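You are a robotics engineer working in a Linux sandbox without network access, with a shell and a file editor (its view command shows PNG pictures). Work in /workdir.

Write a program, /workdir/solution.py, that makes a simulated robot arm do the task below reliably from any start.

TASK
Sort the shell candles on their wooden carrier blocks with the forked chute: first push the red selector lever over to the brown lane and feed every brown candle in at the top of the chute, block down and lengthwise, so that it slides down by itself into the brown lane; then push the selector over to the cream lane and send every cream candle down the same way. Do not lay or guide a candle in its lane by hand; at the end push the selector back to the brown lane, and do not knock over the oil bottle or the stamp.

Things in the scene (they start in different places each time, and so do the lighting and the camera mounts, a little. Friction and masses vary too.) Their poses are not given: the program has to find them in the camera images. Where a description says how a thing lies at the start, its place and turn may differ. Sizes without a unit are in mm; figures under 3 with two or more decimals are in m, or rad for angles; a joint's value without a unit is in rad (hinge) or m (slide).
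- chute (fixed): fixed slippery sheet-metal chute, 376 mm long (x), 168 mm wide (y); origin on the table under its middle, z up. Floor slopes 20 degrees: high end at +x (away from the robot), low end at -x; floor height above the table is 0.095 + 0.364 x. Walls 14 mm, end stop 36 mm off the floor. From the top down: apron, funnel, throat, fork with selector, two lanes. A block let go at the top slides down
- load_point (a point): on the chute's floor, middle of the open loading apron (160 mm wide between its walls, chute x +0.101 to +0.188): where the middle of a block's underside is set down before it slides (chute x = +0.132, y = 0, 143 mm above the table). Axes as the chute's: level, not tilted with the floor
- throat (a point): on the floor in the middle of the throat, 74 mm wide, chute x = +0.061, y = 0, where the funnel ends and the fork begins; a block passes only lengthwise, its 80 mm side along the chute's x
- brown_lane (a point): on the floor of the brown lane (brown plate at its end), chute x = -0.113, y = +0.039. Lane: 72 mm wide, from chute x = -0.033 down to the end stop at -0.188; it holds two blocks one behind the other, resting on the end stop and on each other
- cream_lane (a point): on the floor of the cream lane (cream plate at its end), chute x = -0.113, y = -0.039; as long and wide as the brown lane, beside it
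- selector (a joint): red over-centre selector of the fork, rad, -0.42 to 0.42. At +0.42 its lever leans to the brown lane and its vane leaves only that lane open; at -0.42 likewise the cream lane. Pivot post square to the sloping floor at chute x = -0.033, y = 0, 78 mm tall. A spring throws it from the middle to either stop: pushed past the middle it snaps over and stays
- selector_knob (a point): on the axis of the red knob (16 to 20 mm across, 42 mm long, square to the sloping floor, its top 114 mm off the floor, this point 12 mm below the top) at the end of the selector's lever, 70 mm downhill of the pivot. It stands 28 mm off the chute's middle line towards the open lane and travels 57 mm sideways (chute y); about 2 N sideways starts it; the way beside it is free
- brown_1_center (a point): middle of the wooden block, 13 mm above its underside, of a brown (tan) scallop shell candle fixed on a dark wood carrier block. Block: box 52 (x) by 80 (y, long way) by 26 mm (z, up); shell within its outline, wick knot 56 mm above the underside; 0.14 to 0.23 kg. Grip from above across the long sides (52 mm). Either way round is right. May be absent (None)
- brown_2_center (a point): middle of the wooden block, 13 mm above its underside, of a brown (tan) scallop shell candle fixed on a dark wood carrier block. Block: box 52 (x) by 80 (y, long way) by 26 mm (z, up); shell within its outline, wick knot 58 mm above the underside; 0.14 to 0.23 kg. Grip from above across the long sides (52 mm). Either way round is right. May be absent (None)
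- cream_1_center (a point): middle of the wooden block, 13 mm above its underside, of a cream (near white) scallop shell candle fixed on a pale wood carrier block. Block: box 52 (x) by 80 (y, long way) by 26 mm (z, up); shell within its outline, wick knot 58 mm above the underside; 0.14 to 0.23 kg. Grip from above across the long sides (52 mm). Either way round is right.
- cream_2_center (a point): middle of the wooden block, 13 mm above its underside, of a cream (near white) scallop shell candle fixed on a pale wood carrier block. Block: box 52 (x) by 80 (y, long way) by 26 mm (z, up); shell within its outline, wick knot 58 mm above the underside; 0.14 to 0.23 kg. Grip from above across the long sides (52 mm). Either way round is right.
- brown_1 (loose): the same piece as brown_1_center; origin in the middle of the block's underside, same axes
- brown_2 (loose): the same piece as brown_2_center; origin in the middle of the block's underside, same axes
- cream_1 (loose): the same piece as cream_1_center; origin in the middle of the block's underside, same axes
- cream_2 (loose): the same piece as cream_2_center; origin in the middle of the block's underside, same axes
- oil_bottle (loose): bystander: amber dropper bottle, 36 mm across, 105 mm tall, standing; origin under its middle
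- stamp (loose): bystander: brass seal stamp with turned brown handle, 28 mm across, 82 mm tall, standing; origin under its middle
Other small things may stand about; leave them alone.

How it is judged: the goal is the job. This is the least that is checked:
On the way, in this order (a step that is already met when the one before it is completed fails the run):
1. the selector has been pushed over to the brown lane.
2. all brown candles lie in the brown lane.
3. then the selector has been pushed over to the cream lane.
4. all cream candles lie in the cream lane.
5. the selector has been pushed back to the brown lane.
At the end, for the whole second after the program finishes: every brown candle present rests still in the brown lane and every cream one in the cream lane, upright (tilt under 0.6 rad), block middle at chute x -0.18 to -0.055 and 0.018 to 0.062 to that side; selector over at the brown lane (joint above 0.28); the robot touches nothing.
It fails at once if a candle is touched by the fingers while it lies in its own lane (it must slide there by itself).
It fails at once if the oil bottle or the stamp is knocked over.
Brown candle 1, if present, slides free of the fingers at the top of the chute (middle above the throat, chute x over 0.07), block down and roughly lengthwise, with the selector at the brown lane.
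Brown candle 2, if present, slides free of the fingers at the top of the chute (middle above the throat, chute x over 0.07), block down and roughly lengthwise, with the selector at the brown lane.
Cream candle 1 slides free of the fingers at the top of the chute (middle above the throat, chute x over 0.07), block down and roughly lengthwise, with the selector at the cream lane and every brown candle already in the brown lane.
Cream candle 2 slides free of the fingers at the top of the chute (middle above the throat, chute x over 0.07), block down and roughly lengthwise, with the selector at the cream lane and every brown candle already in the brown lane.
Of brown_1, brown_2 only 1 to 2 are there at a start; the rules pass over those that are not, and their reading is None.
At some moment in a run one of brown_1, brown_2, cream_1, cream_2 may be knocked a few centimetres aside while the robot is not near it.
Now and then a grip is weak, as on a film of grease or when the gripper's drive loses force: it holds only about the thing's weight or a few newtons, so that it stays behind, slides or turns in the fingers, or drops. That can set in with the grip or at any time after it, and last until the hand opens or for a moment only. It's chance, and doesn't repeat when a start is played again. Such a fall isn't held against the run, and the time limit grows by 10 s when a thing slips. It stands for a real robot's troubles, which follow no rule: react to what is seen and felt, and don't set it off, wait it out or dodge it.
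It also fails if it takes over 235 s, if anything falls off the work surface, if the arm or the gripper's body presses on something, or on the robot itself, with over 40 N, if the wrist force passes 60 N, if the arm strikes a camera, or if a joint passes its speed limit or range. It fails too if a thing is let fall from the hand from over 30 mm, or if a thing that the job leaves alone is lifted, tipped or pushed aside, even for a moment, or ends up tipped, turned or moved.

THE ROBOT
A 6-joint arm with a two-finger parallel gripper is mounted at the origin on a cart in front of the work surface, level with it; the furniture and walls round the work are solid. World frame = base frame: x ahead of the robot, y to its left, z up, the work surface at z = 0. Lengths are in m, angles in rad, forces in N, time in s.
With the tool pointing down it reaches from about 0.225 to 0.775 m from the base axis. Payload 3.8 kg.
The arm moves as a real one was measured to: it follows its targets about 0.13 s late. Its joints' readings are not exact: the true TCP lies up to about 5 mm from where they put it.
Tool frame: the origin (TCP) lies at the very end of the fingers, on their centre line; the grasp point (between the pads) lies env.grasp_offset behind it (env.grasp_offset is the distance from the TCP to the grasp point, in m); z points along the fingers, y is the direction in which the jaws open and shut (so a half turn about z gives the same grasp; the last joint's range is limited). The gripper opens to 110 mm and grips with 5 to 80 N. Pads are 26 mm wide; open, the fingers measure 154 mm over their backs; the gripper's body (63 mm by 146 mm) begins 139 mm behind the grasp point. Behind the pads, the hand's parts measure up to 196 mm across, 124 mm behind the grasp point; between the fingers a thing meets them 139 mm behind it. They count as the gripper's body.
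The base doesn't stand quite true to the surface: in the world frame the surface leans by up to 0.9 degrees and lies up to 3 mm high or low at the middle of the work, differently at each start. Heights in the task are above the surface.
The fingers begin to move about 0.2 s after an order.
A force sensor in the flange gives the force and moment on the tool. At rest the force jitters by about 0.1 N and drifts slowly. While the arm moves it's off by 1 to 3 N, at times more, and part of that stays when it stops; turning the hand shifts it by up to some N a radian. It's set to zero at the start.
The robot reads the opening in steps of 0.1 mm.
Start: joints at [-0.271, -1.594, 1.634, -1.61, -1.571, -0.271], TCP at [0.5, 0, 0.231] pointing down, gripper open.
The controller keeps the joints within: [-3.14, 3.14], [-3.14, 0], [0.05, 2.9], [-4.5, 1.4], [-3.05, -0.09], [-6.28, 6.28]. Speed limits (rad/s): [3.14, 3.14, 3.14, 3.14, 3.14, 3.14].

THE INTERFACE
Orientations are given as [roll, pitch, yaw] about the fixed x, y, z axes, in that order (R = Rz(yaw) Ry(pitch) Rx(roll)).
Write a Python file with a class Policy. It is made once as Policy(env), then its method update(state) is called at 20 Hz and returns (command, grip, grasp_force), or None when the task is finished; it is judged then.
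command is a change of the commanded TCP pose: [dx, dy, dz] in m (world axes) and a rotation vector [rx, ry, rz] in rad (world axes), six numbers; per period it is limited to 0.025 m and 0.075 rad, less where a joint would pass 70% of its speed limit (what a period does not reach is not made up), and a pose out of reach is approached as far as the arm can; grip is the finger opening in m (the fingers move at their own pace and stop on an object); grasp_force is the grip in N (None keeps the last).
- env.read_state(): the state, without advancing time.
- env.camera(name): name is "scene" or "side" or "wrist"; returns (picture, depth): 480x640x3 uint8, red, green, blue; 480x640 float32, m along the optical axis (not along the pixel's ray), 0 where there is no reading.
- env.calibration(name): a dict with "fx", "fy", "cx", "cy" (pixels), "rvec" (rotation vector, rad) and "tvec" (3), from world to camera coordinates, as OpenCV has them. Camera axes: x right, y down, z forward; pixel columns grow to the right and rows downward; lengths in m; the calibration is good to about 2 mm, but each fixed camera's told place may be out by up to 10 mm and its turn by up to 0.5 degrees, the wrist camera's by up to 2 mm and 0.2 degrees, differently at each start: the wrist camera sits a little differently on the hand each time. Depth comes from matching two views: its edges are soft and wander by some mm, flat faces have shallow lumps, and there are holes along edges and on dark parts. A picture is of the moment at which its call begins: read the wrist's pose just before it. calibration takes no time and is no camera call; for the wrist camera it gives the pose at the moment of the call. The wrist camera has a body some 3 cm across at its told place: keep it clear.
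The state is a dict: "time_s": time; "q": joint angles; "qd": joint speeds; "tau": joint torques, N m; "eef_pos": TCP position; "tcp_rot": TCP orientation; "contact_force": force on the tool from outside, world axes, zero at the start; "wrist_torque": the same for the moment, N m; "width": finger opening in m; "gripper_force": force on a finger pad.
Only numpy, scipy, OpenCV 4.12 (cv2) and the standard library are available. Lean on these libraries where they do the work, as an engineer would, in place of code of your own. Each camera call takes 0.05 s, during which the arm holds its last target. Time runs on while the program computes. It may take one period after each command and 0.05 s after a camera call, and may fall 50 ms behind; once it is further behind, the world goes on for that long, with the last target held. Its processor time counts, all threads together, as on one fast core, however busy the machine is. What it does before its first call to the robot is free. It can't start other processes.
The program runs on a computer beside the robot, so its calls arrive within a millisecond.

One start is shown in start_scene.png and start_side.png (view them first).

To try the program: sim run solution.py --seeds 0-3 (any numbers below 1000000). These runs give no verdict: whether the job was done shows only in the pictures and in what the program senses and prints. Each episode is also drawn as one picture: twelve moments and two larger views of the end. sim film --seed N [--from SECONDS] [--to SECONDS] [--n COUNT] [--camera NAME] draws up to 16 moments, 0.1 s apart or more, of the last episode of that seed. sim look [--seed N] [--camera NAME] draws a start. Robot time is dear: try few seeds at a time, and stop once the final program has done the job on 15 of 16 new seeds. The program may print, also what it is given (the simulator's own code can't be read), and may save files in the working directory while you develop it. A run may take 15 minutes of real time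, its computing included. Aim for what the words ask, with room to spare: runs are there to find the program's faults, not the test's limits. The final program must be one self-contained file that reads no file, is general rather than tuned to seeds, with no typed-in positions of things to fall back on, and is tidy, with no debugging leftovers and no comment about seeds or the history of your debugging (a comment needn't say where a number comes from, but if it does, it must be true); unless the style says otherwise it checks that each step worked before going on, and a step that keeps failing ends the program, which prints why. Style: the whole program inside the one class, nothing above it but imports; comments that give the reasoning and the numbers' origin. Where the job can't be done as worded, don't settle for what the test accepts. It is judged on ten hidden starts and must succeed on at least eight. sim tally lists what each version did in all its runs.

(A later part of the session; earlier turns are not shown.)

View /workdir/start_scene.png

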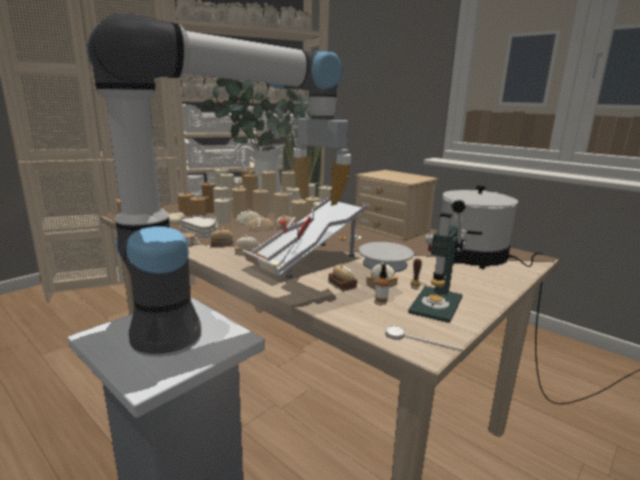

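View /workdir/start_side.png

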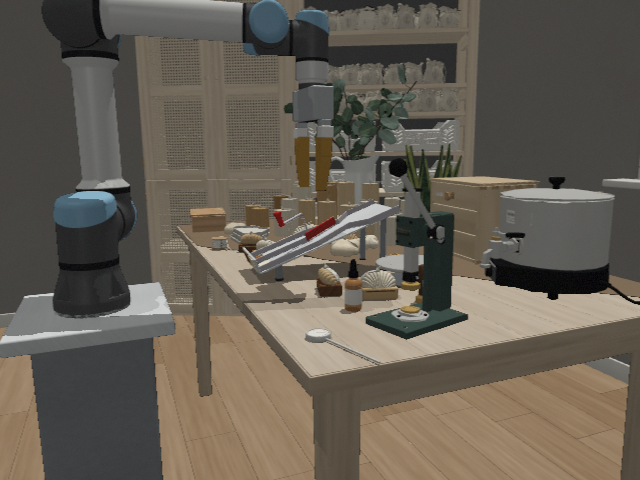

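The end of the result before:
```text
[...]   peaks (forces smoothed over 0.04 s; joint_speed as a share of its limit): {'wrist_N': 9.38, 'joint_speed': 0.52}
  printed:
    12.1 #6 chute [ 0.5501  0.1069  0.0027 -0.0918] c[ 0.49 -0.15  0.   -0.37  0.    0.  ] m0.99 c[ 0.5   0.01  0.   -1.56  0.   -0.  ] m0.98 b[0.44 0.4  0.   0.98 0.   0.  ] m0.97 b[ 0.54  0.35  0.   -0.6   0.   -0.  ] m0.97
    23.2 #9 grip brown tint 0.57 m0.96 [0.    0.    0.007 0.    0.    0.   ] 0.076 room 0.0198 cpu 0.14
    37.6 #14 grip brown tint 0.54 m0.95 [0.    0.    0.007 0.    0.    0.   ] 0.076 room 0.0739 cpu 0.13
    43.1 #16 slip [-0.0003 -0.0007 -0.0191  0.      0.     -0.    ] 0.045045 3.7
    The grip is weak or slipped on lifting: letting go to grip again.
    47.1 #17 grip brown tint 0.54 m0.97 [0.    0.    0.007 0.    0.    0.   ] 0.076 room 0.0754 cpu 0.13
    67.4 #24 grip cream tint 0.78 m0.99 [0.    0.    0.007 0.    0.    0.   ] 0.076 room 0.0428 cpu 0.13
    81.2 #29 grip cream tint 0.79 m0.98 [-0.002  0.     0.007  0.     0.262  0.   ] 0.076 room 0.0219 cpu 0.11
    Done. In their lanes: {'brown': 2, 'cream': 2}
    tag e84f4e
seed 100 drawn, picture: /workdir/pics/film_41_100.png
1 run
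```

```bash
cd /workdir; md5sum solution.py; sim run solution.py --seeds 200-207 | tee f1.txt
```

```text
5f8482520b154818813eee71c901e035  solution.py
seed 200: ran (93.41 s, 3.36 s of it while the program computed)
  peaks (forces smoothed over 0.04 s; joint_speed as a share of its limit): {'wrist_N': 8.78, 'joint_speed': 0.53}
  printed:
    Done. In their lanes: {'brown': 2, 'cream': 2}
seed 201: ran (101.95 s, 3.15 s of it while the program computed)
  peaks (forces smoothed over 0.04 s; joint_speed as a share of its limit): {'wrist_N': 10.0, 'joint_speed': 0.47}
  printed:
    The grip is weak or slipped on lifting: letting go to grip again.
    Done. In their lanes: {'brown': 2, 'cream': 2}
seed 202: ran (92.72 s, 3.12 s of it while the program computed)
  peaks (forces smoothed over 0.04 s; joint_speed as a share of its limit): {'wrist_N': 13.16, 'joint_speed': 0.47}
  printed:
    Done. In their lanes: {'brown': 2, 'cream': 2}
seed 203: ran (91.5 s, 4.5 s of it while the program computed)
  peaks (forces smoothed over 0.04 s; joint_speed as a share of its limit): {'wrist_N': 9.75, 'joint_speed': 0.42}
  printed:
    Done. In their lanes: {'brown': 1, 'cream': 2}
seed 204: ran (115.3 s, 4.9 s of it while the program computed)
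  peaks (forces smoothed over 0.04 s; joint_speed as a share of its limit): {'wrist_N': 10.74, 'joint_speed': 0.48}
  printed:
    Done. In their lanes: {'brown': 2, 'cream': 2}
seed 205: ran (107.47 s, 4.07 s of it while the program computed)
  peaks (forces smoothed over 0.04 s; joint_speed as a share of its limit): {'wrist_N': 10.15, 'joint_speed': 0.56}
  printed:
    Done. In their lanes: {'brown': 2, 'cream': 2}
seed 206: ran (94.38 s, 3.48 s of it while the program computed)
  peaks (forces smoothed over 0.04 s; joint_speed as a share of its limit): {'wrist_N': 9.19, 'joint_speed': 0.49}
  printed:
    Done. In their lanes: {'brown': 2, 'cream': 2}
seed 207: ran (92.77 s, 4.47 s of it while the program computed)
  peaks (forces smoothed over 0.04 s; joint_speed as a share of its limit): {'wrist_N': 10.4, 'joint_speed': 0.46}
  printed:
    Done. In their lanes: {'brown': 1, 'cream': 2}
seed 200 drawn, picture: /workdir/pics/film_49_200.png
seed 201 drawn, picture: /workdir/pics/film_49_201.png
seed 202 drawn, picture: /workdir/pics/film_49_202.png
seed 203 drawn, picture: /workdir/pics/film_49_203.png
seed 204 drawn, picture: /workdir/pics/film_49_204.png
seed 205 drawn, picture: /workdir/pics/film_49_205.png
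seed 206 drawn, picture: /workdir/pics/film_49_206.png
seed 207 drawn, picture: /workdir/pics/film_49_207.png
8 run
```

```bash
cd /workdir; sim run solution.py --seeds 208-215 | tee f2.txt | grep -v drawn; python3 - <<'E'
import re,cv2,numpy as np
for n in (1,2):
    fs=re.findall(r'picture: (\S+)',open(f'f{n}.txt').read())
    t=[]
    for f in fs:
        im=cv2.imread(f);e=im[675:].copy();cv2.putText(e,f[-7:-4],(520,40),0,1,(0,255,0),2);t.append(cv2.resize(e,None,fx=.82,fy=.82,interpolation=cv2.INTER_AREA))
    cv2.imwrite(f'e{n}.png',np.vstack([np.hstack(t[i:i+2]) for i in range(0,8,2)]))
E
```

View /workdir/e1.png

View /workdir/e2.png

```text
seed 208: ran (119.81 s, 4.86 s of it while the program computed)
  peaks (forces smoothed over 0.04 s; joint_speed as a share of its limit): {'wrist_N': 10.37, 'joint_speed': 0.53}
  printed:
    The grip is weak or slipped on lifting: letting go to grip again.
    Done. In their lanes: {'brown': 2, 'cream': 2}
seed 209: ran (91.87 s, 4.07 s of it while the program computed)
  peaks (forces smoothed over 0.04 s; joint_speed as a share of its limit): {'wrist_N': 9.04, 'joint_speed': 0.46}
  printed:
    Done. In their lanes: {'brown': 1, 'cream': 2}
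seed 210: ran (92.78 s, 3.88 s of it while the program computed)
  peaks (forces smoothed over 0.04 s; joint_speed as a share of its limit): {'wrist_N': 9.12, 'joint_speed': 0.45}
  printed:
    Done. In their lanes: {'brown': 1, 'cream': 2}
seed 211: ran (93.81 s, 3.96 s of it while the program computed)
  peaks (forces smoothed over 0.04 s; joint_speed as a share of its limit): {'wrist_N': 10.09, 'joint_speed': 0.49}
  printed:
    Done. In their lanes: {'brown': 1, 'cream': 2}
seed 212: ran (107.78 s, 3.58 s of it while the program computed)
  peaks (forces smoothed over 0.04 s; joint_speed as a share of its limit): {'wrist_N': 9.5, 'joint_speed': 0.48}
  printed:
    Done. In their lanes: {'brown': 2, 'cream': 2}
seed 213: ran (95.74 s, 3.44 s of it while the program computed)
  peaks (forces smoothed over 0.04 s; joint_speed as a share of its limit): {'wrist_N': 10.06, 'joint_speed': 0.47}
  printed:
    Done. In their lanes: {'brown': 2, 'cream': 2}
seed 214: ran (89.59 s, 3.64 s of it while the program computed)
  peaks (forces smoothed over 0.04 s; joint_speed as a share of its limit): {'wrist_N': 11.08, 'joint_speed': 0.4}
  printed:
    Done. In their lanes: {'brown': 1, 'cream': 2}
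seed 215: ran (90.57 s, 3.47 s of it while the program computed)
  peaks (forces smoothed over 0.04 s; joint_speed as a share of its limit): {'wrist_N': 7.6, 'joint_speed': 0.43}
  printed:
    Done. In their lanes: {'brown': 1, 'cream': 2}
8 run
```

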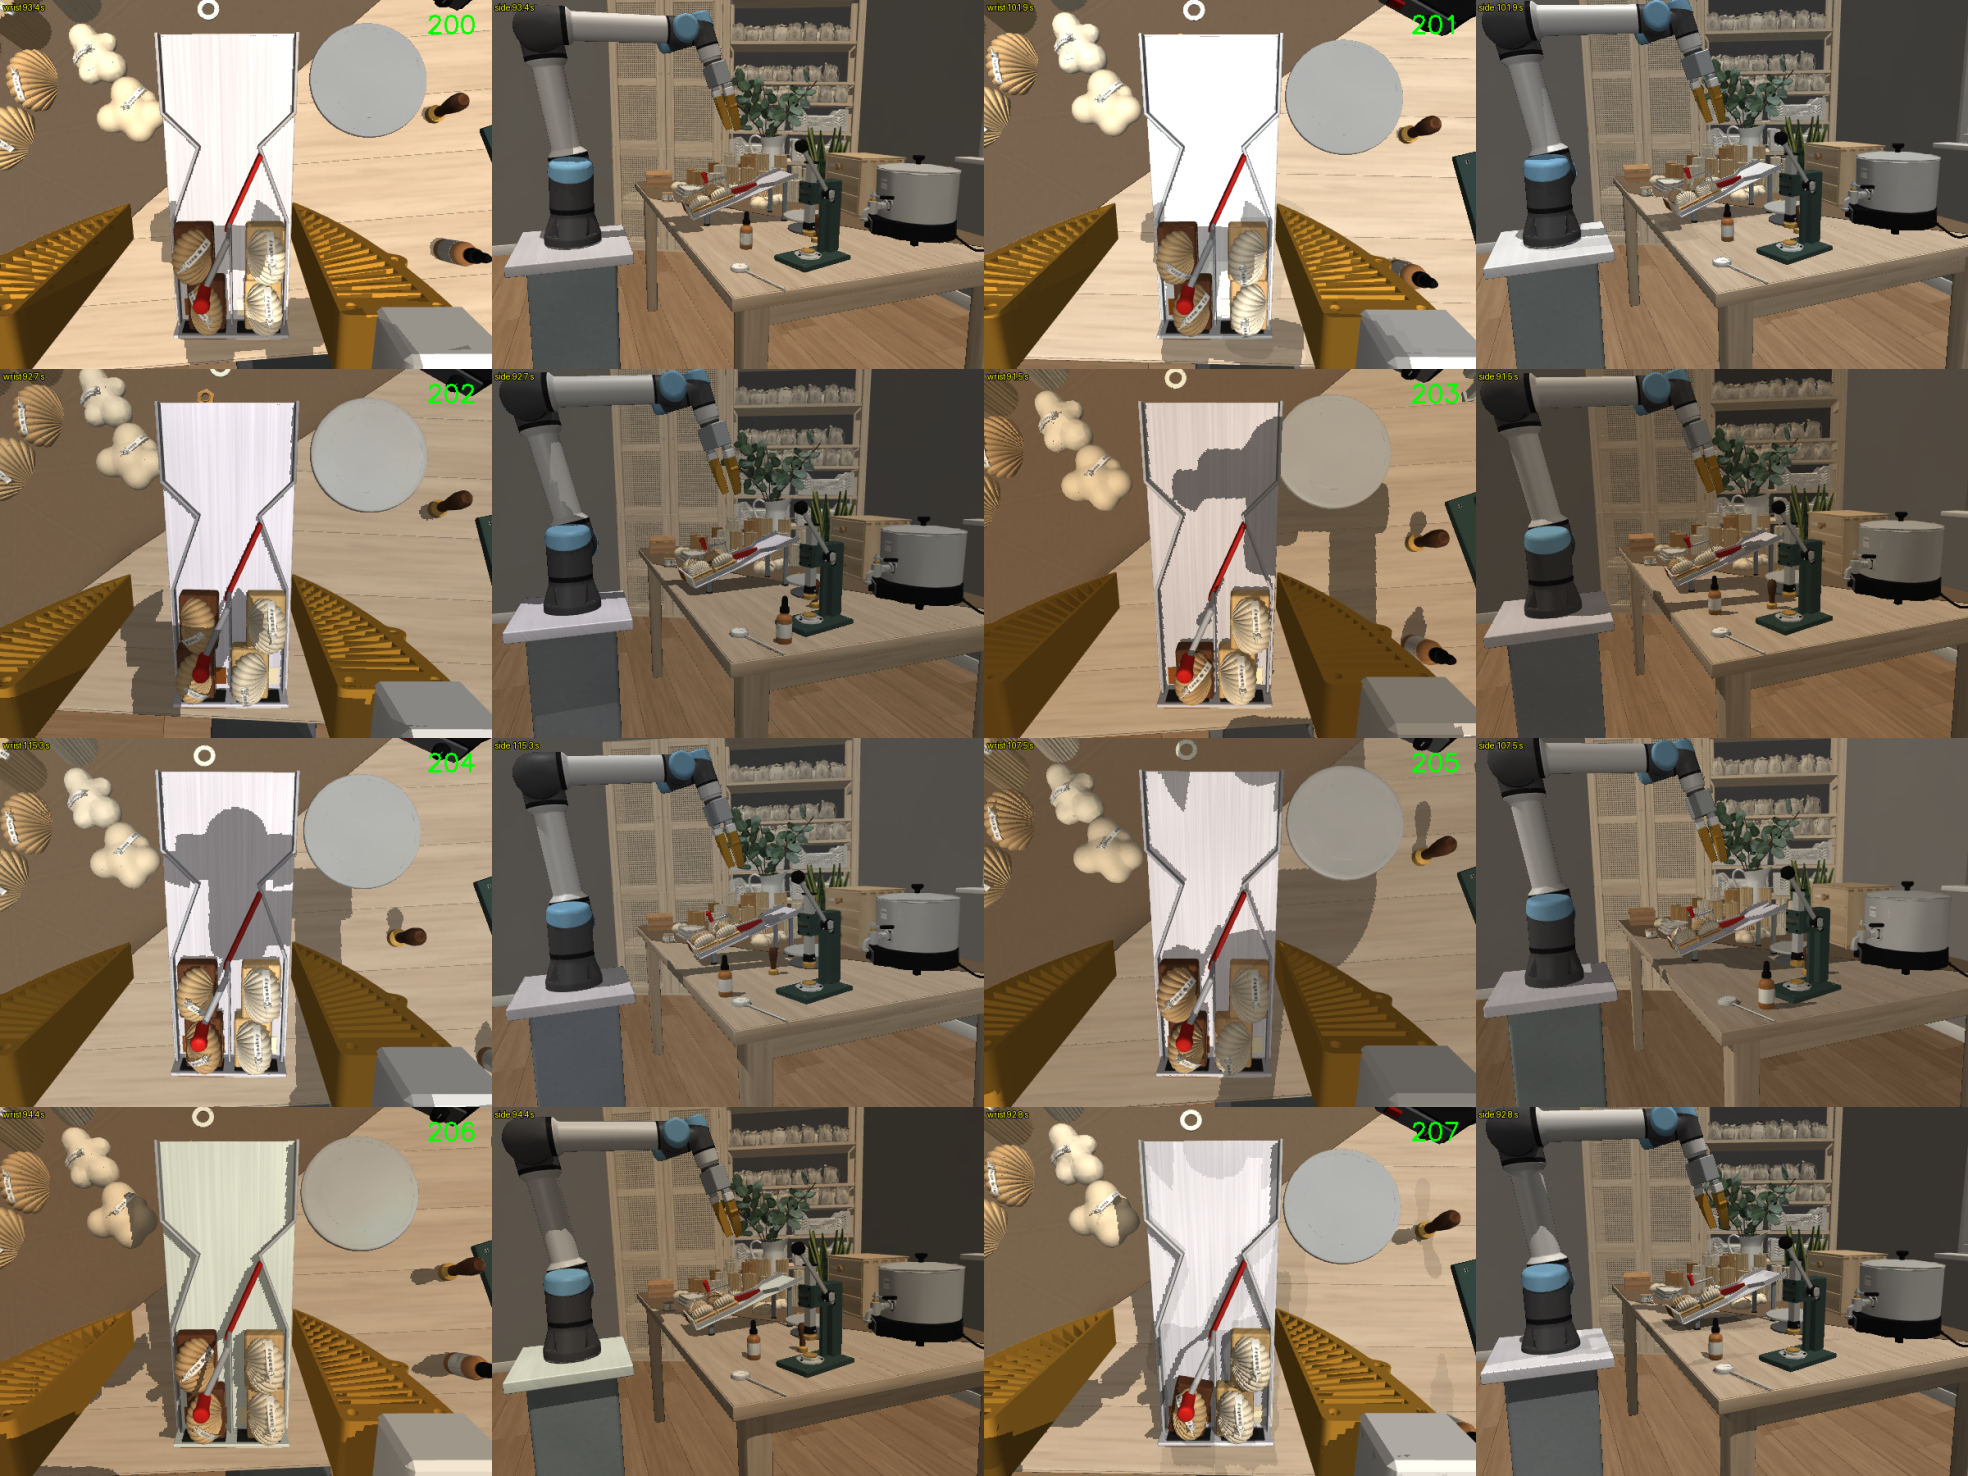

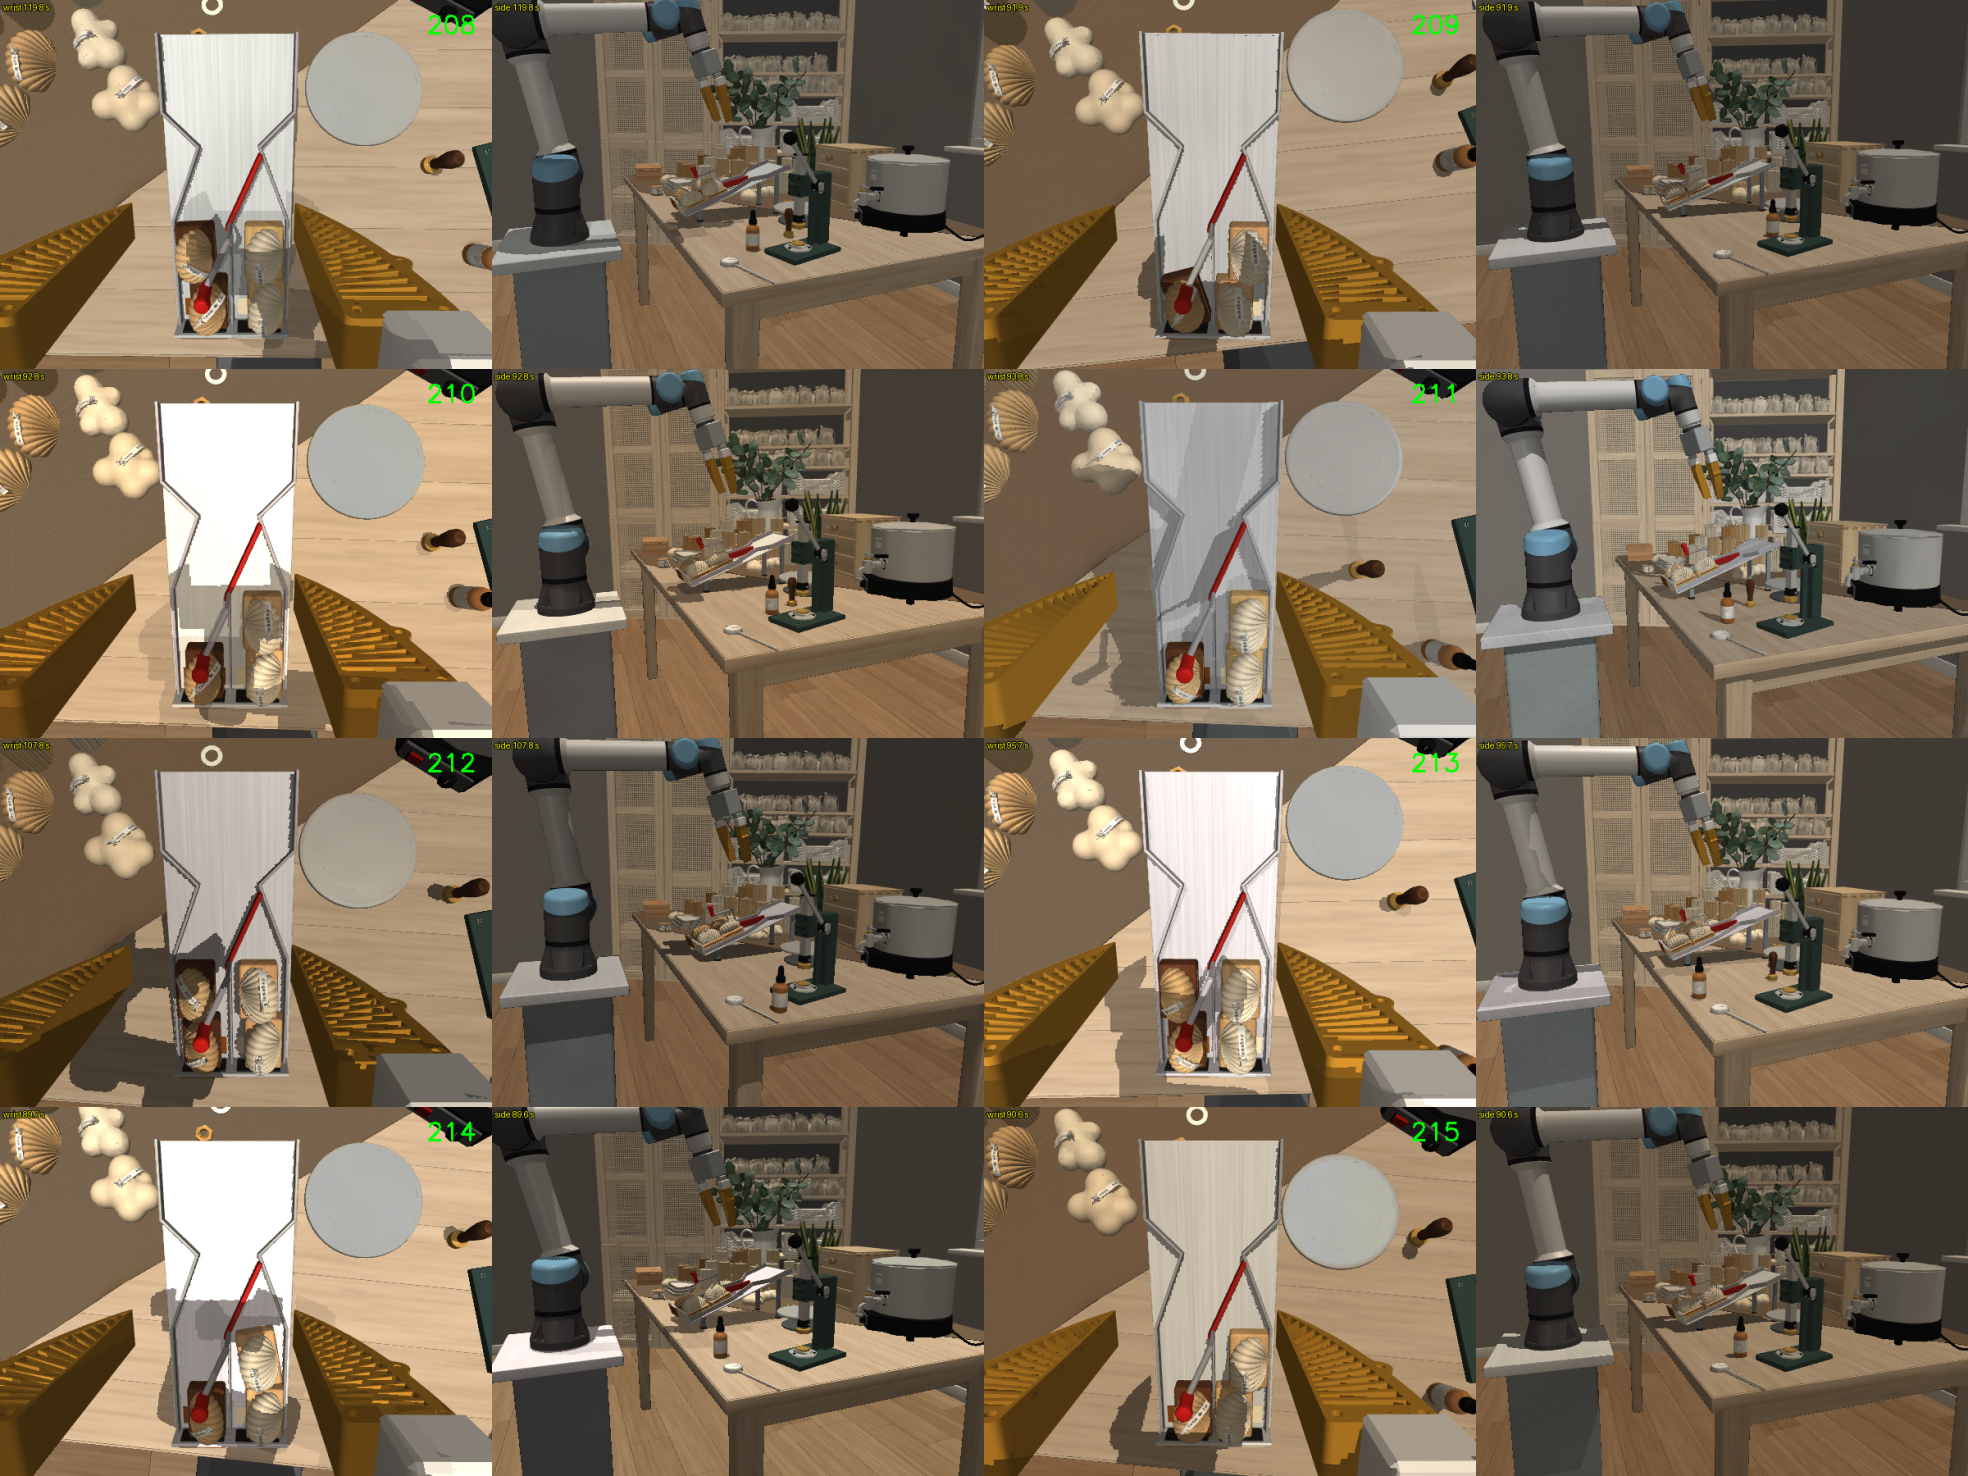

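```bash
cd /workdir; for s in 203 207 209 210 211 214 215; do sim film --seed $s --from 1.4 --to 6.2 --n 2 --camera wrist; done > f3.txt; python3 - <<'E'
import re,cv2,numpy as np
t=[cv2.imread(f) for f in re.findall(r'picture: (\S+)',open('f3.txt').read())];t.append(t[0]*0)
cv2.imwrite('m.png',np.vstack([np.hstack(t[i:i+2]) for i in range(0,8,2)]))
E
md5sum solution.py; grep -nEi "seed|debug|DBG|open\(\"|open\('|pickle" solution.py; sim tally | tail -25; rm -rf data a*.py __pycache__
```

View /workdir/m.png

```text
5f8482520b154818813eee71c901e035  solution.py
version 1, survey.py: 4 runs, on seeds 0-3; peak wrist force 3 N, highest fall 0 mm, largest shift of a thing to be left alone 0 mm
version 2, dev.py: 1 runs, on seeds 0; peak wrist force 11 N, highest fall 4 mm, largest shift of a thing to be left alone 0 mm
version 3, dev.py: 4 runs, on seeds 1-4; peak wrist force 10 N, highest fall 4 mm, largest shift of a thing to be left alone 0 mm
version 4, dev.py: 8 runs, on seeds 2-3,5-10; peak wrist force 8 N, highest fall 5 mm, largest shift of a thing to be left alone 0 mm
version 5, dev.py: 1 runs, on seeds 6; peak wrist force 6 N, highest fall 5 mm, largest shift of a thing to be left alone 0 mm
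version 6, dev.py: 3 runs, on seeds 11-13; peak wrist force 10 N, highest fall 138 mm, largest shift of a thing to be left alone 0 mm
version 7, dev.py: 2 runs, on seeds 14-15; peak wrist force 37 N, highest fall 25 mm, largest shift of a thing to be left alone 0 mm
version 8, dev.py: 8 runs, on seeds 15-22; peak wrist force 11 N, highest fall 4 mm, largest shift of a thing to be left alone 0 mm
version 9, solution.py: 8 runs, on seeds 100-107; peak wrist force 12 N, highest fall 5 mm, largest shift of a thing to be left alone 0 mm
version 10, dev.py: 1 runs, on seeds 100; peak wrist force 9 N, highest fall 4 mm, largest shift of a thing to be left alone 0 mm
version 11, dev.py: 1 runs, on seeds 100; peak wrist force 9 N, highest fall 5 mm, largest shift of a thing to be left alone 0 mm
version 12, solution.py as it stands: 16 runs, on seeds 200-215; peak wrist force 13 N, highest fall 5 mm, largest shift of a thing to be left alone 0 mm
```

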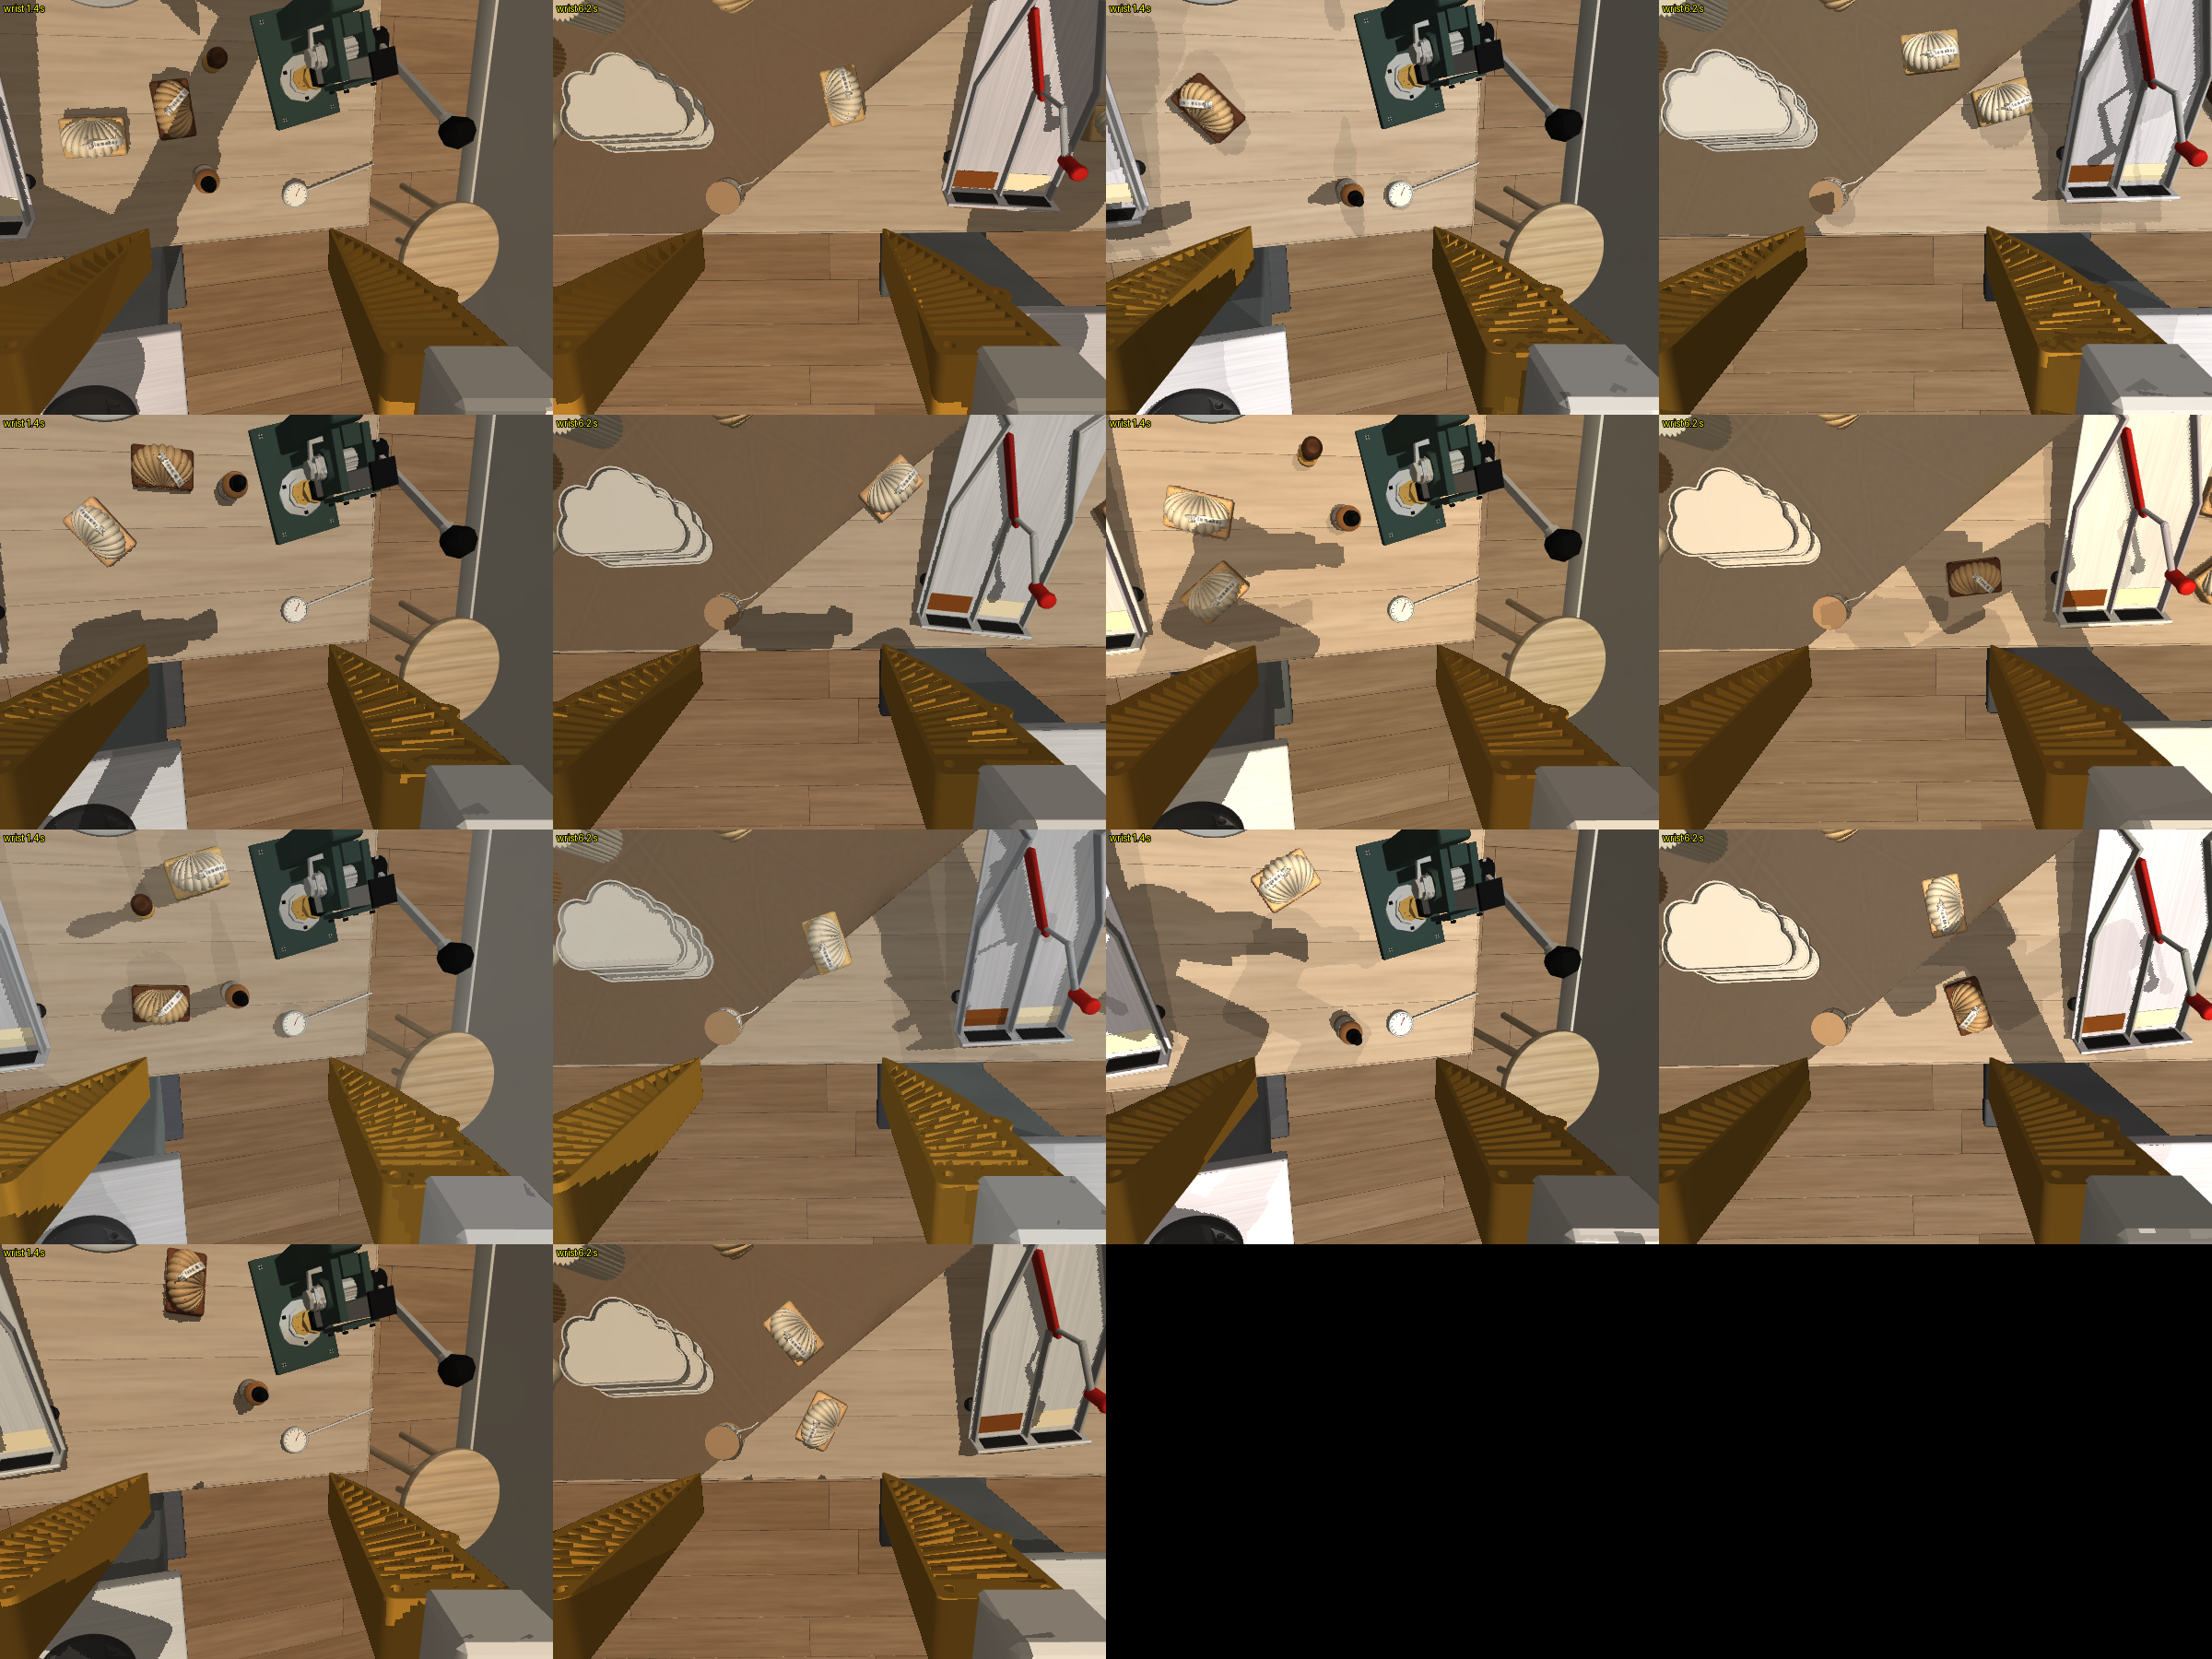

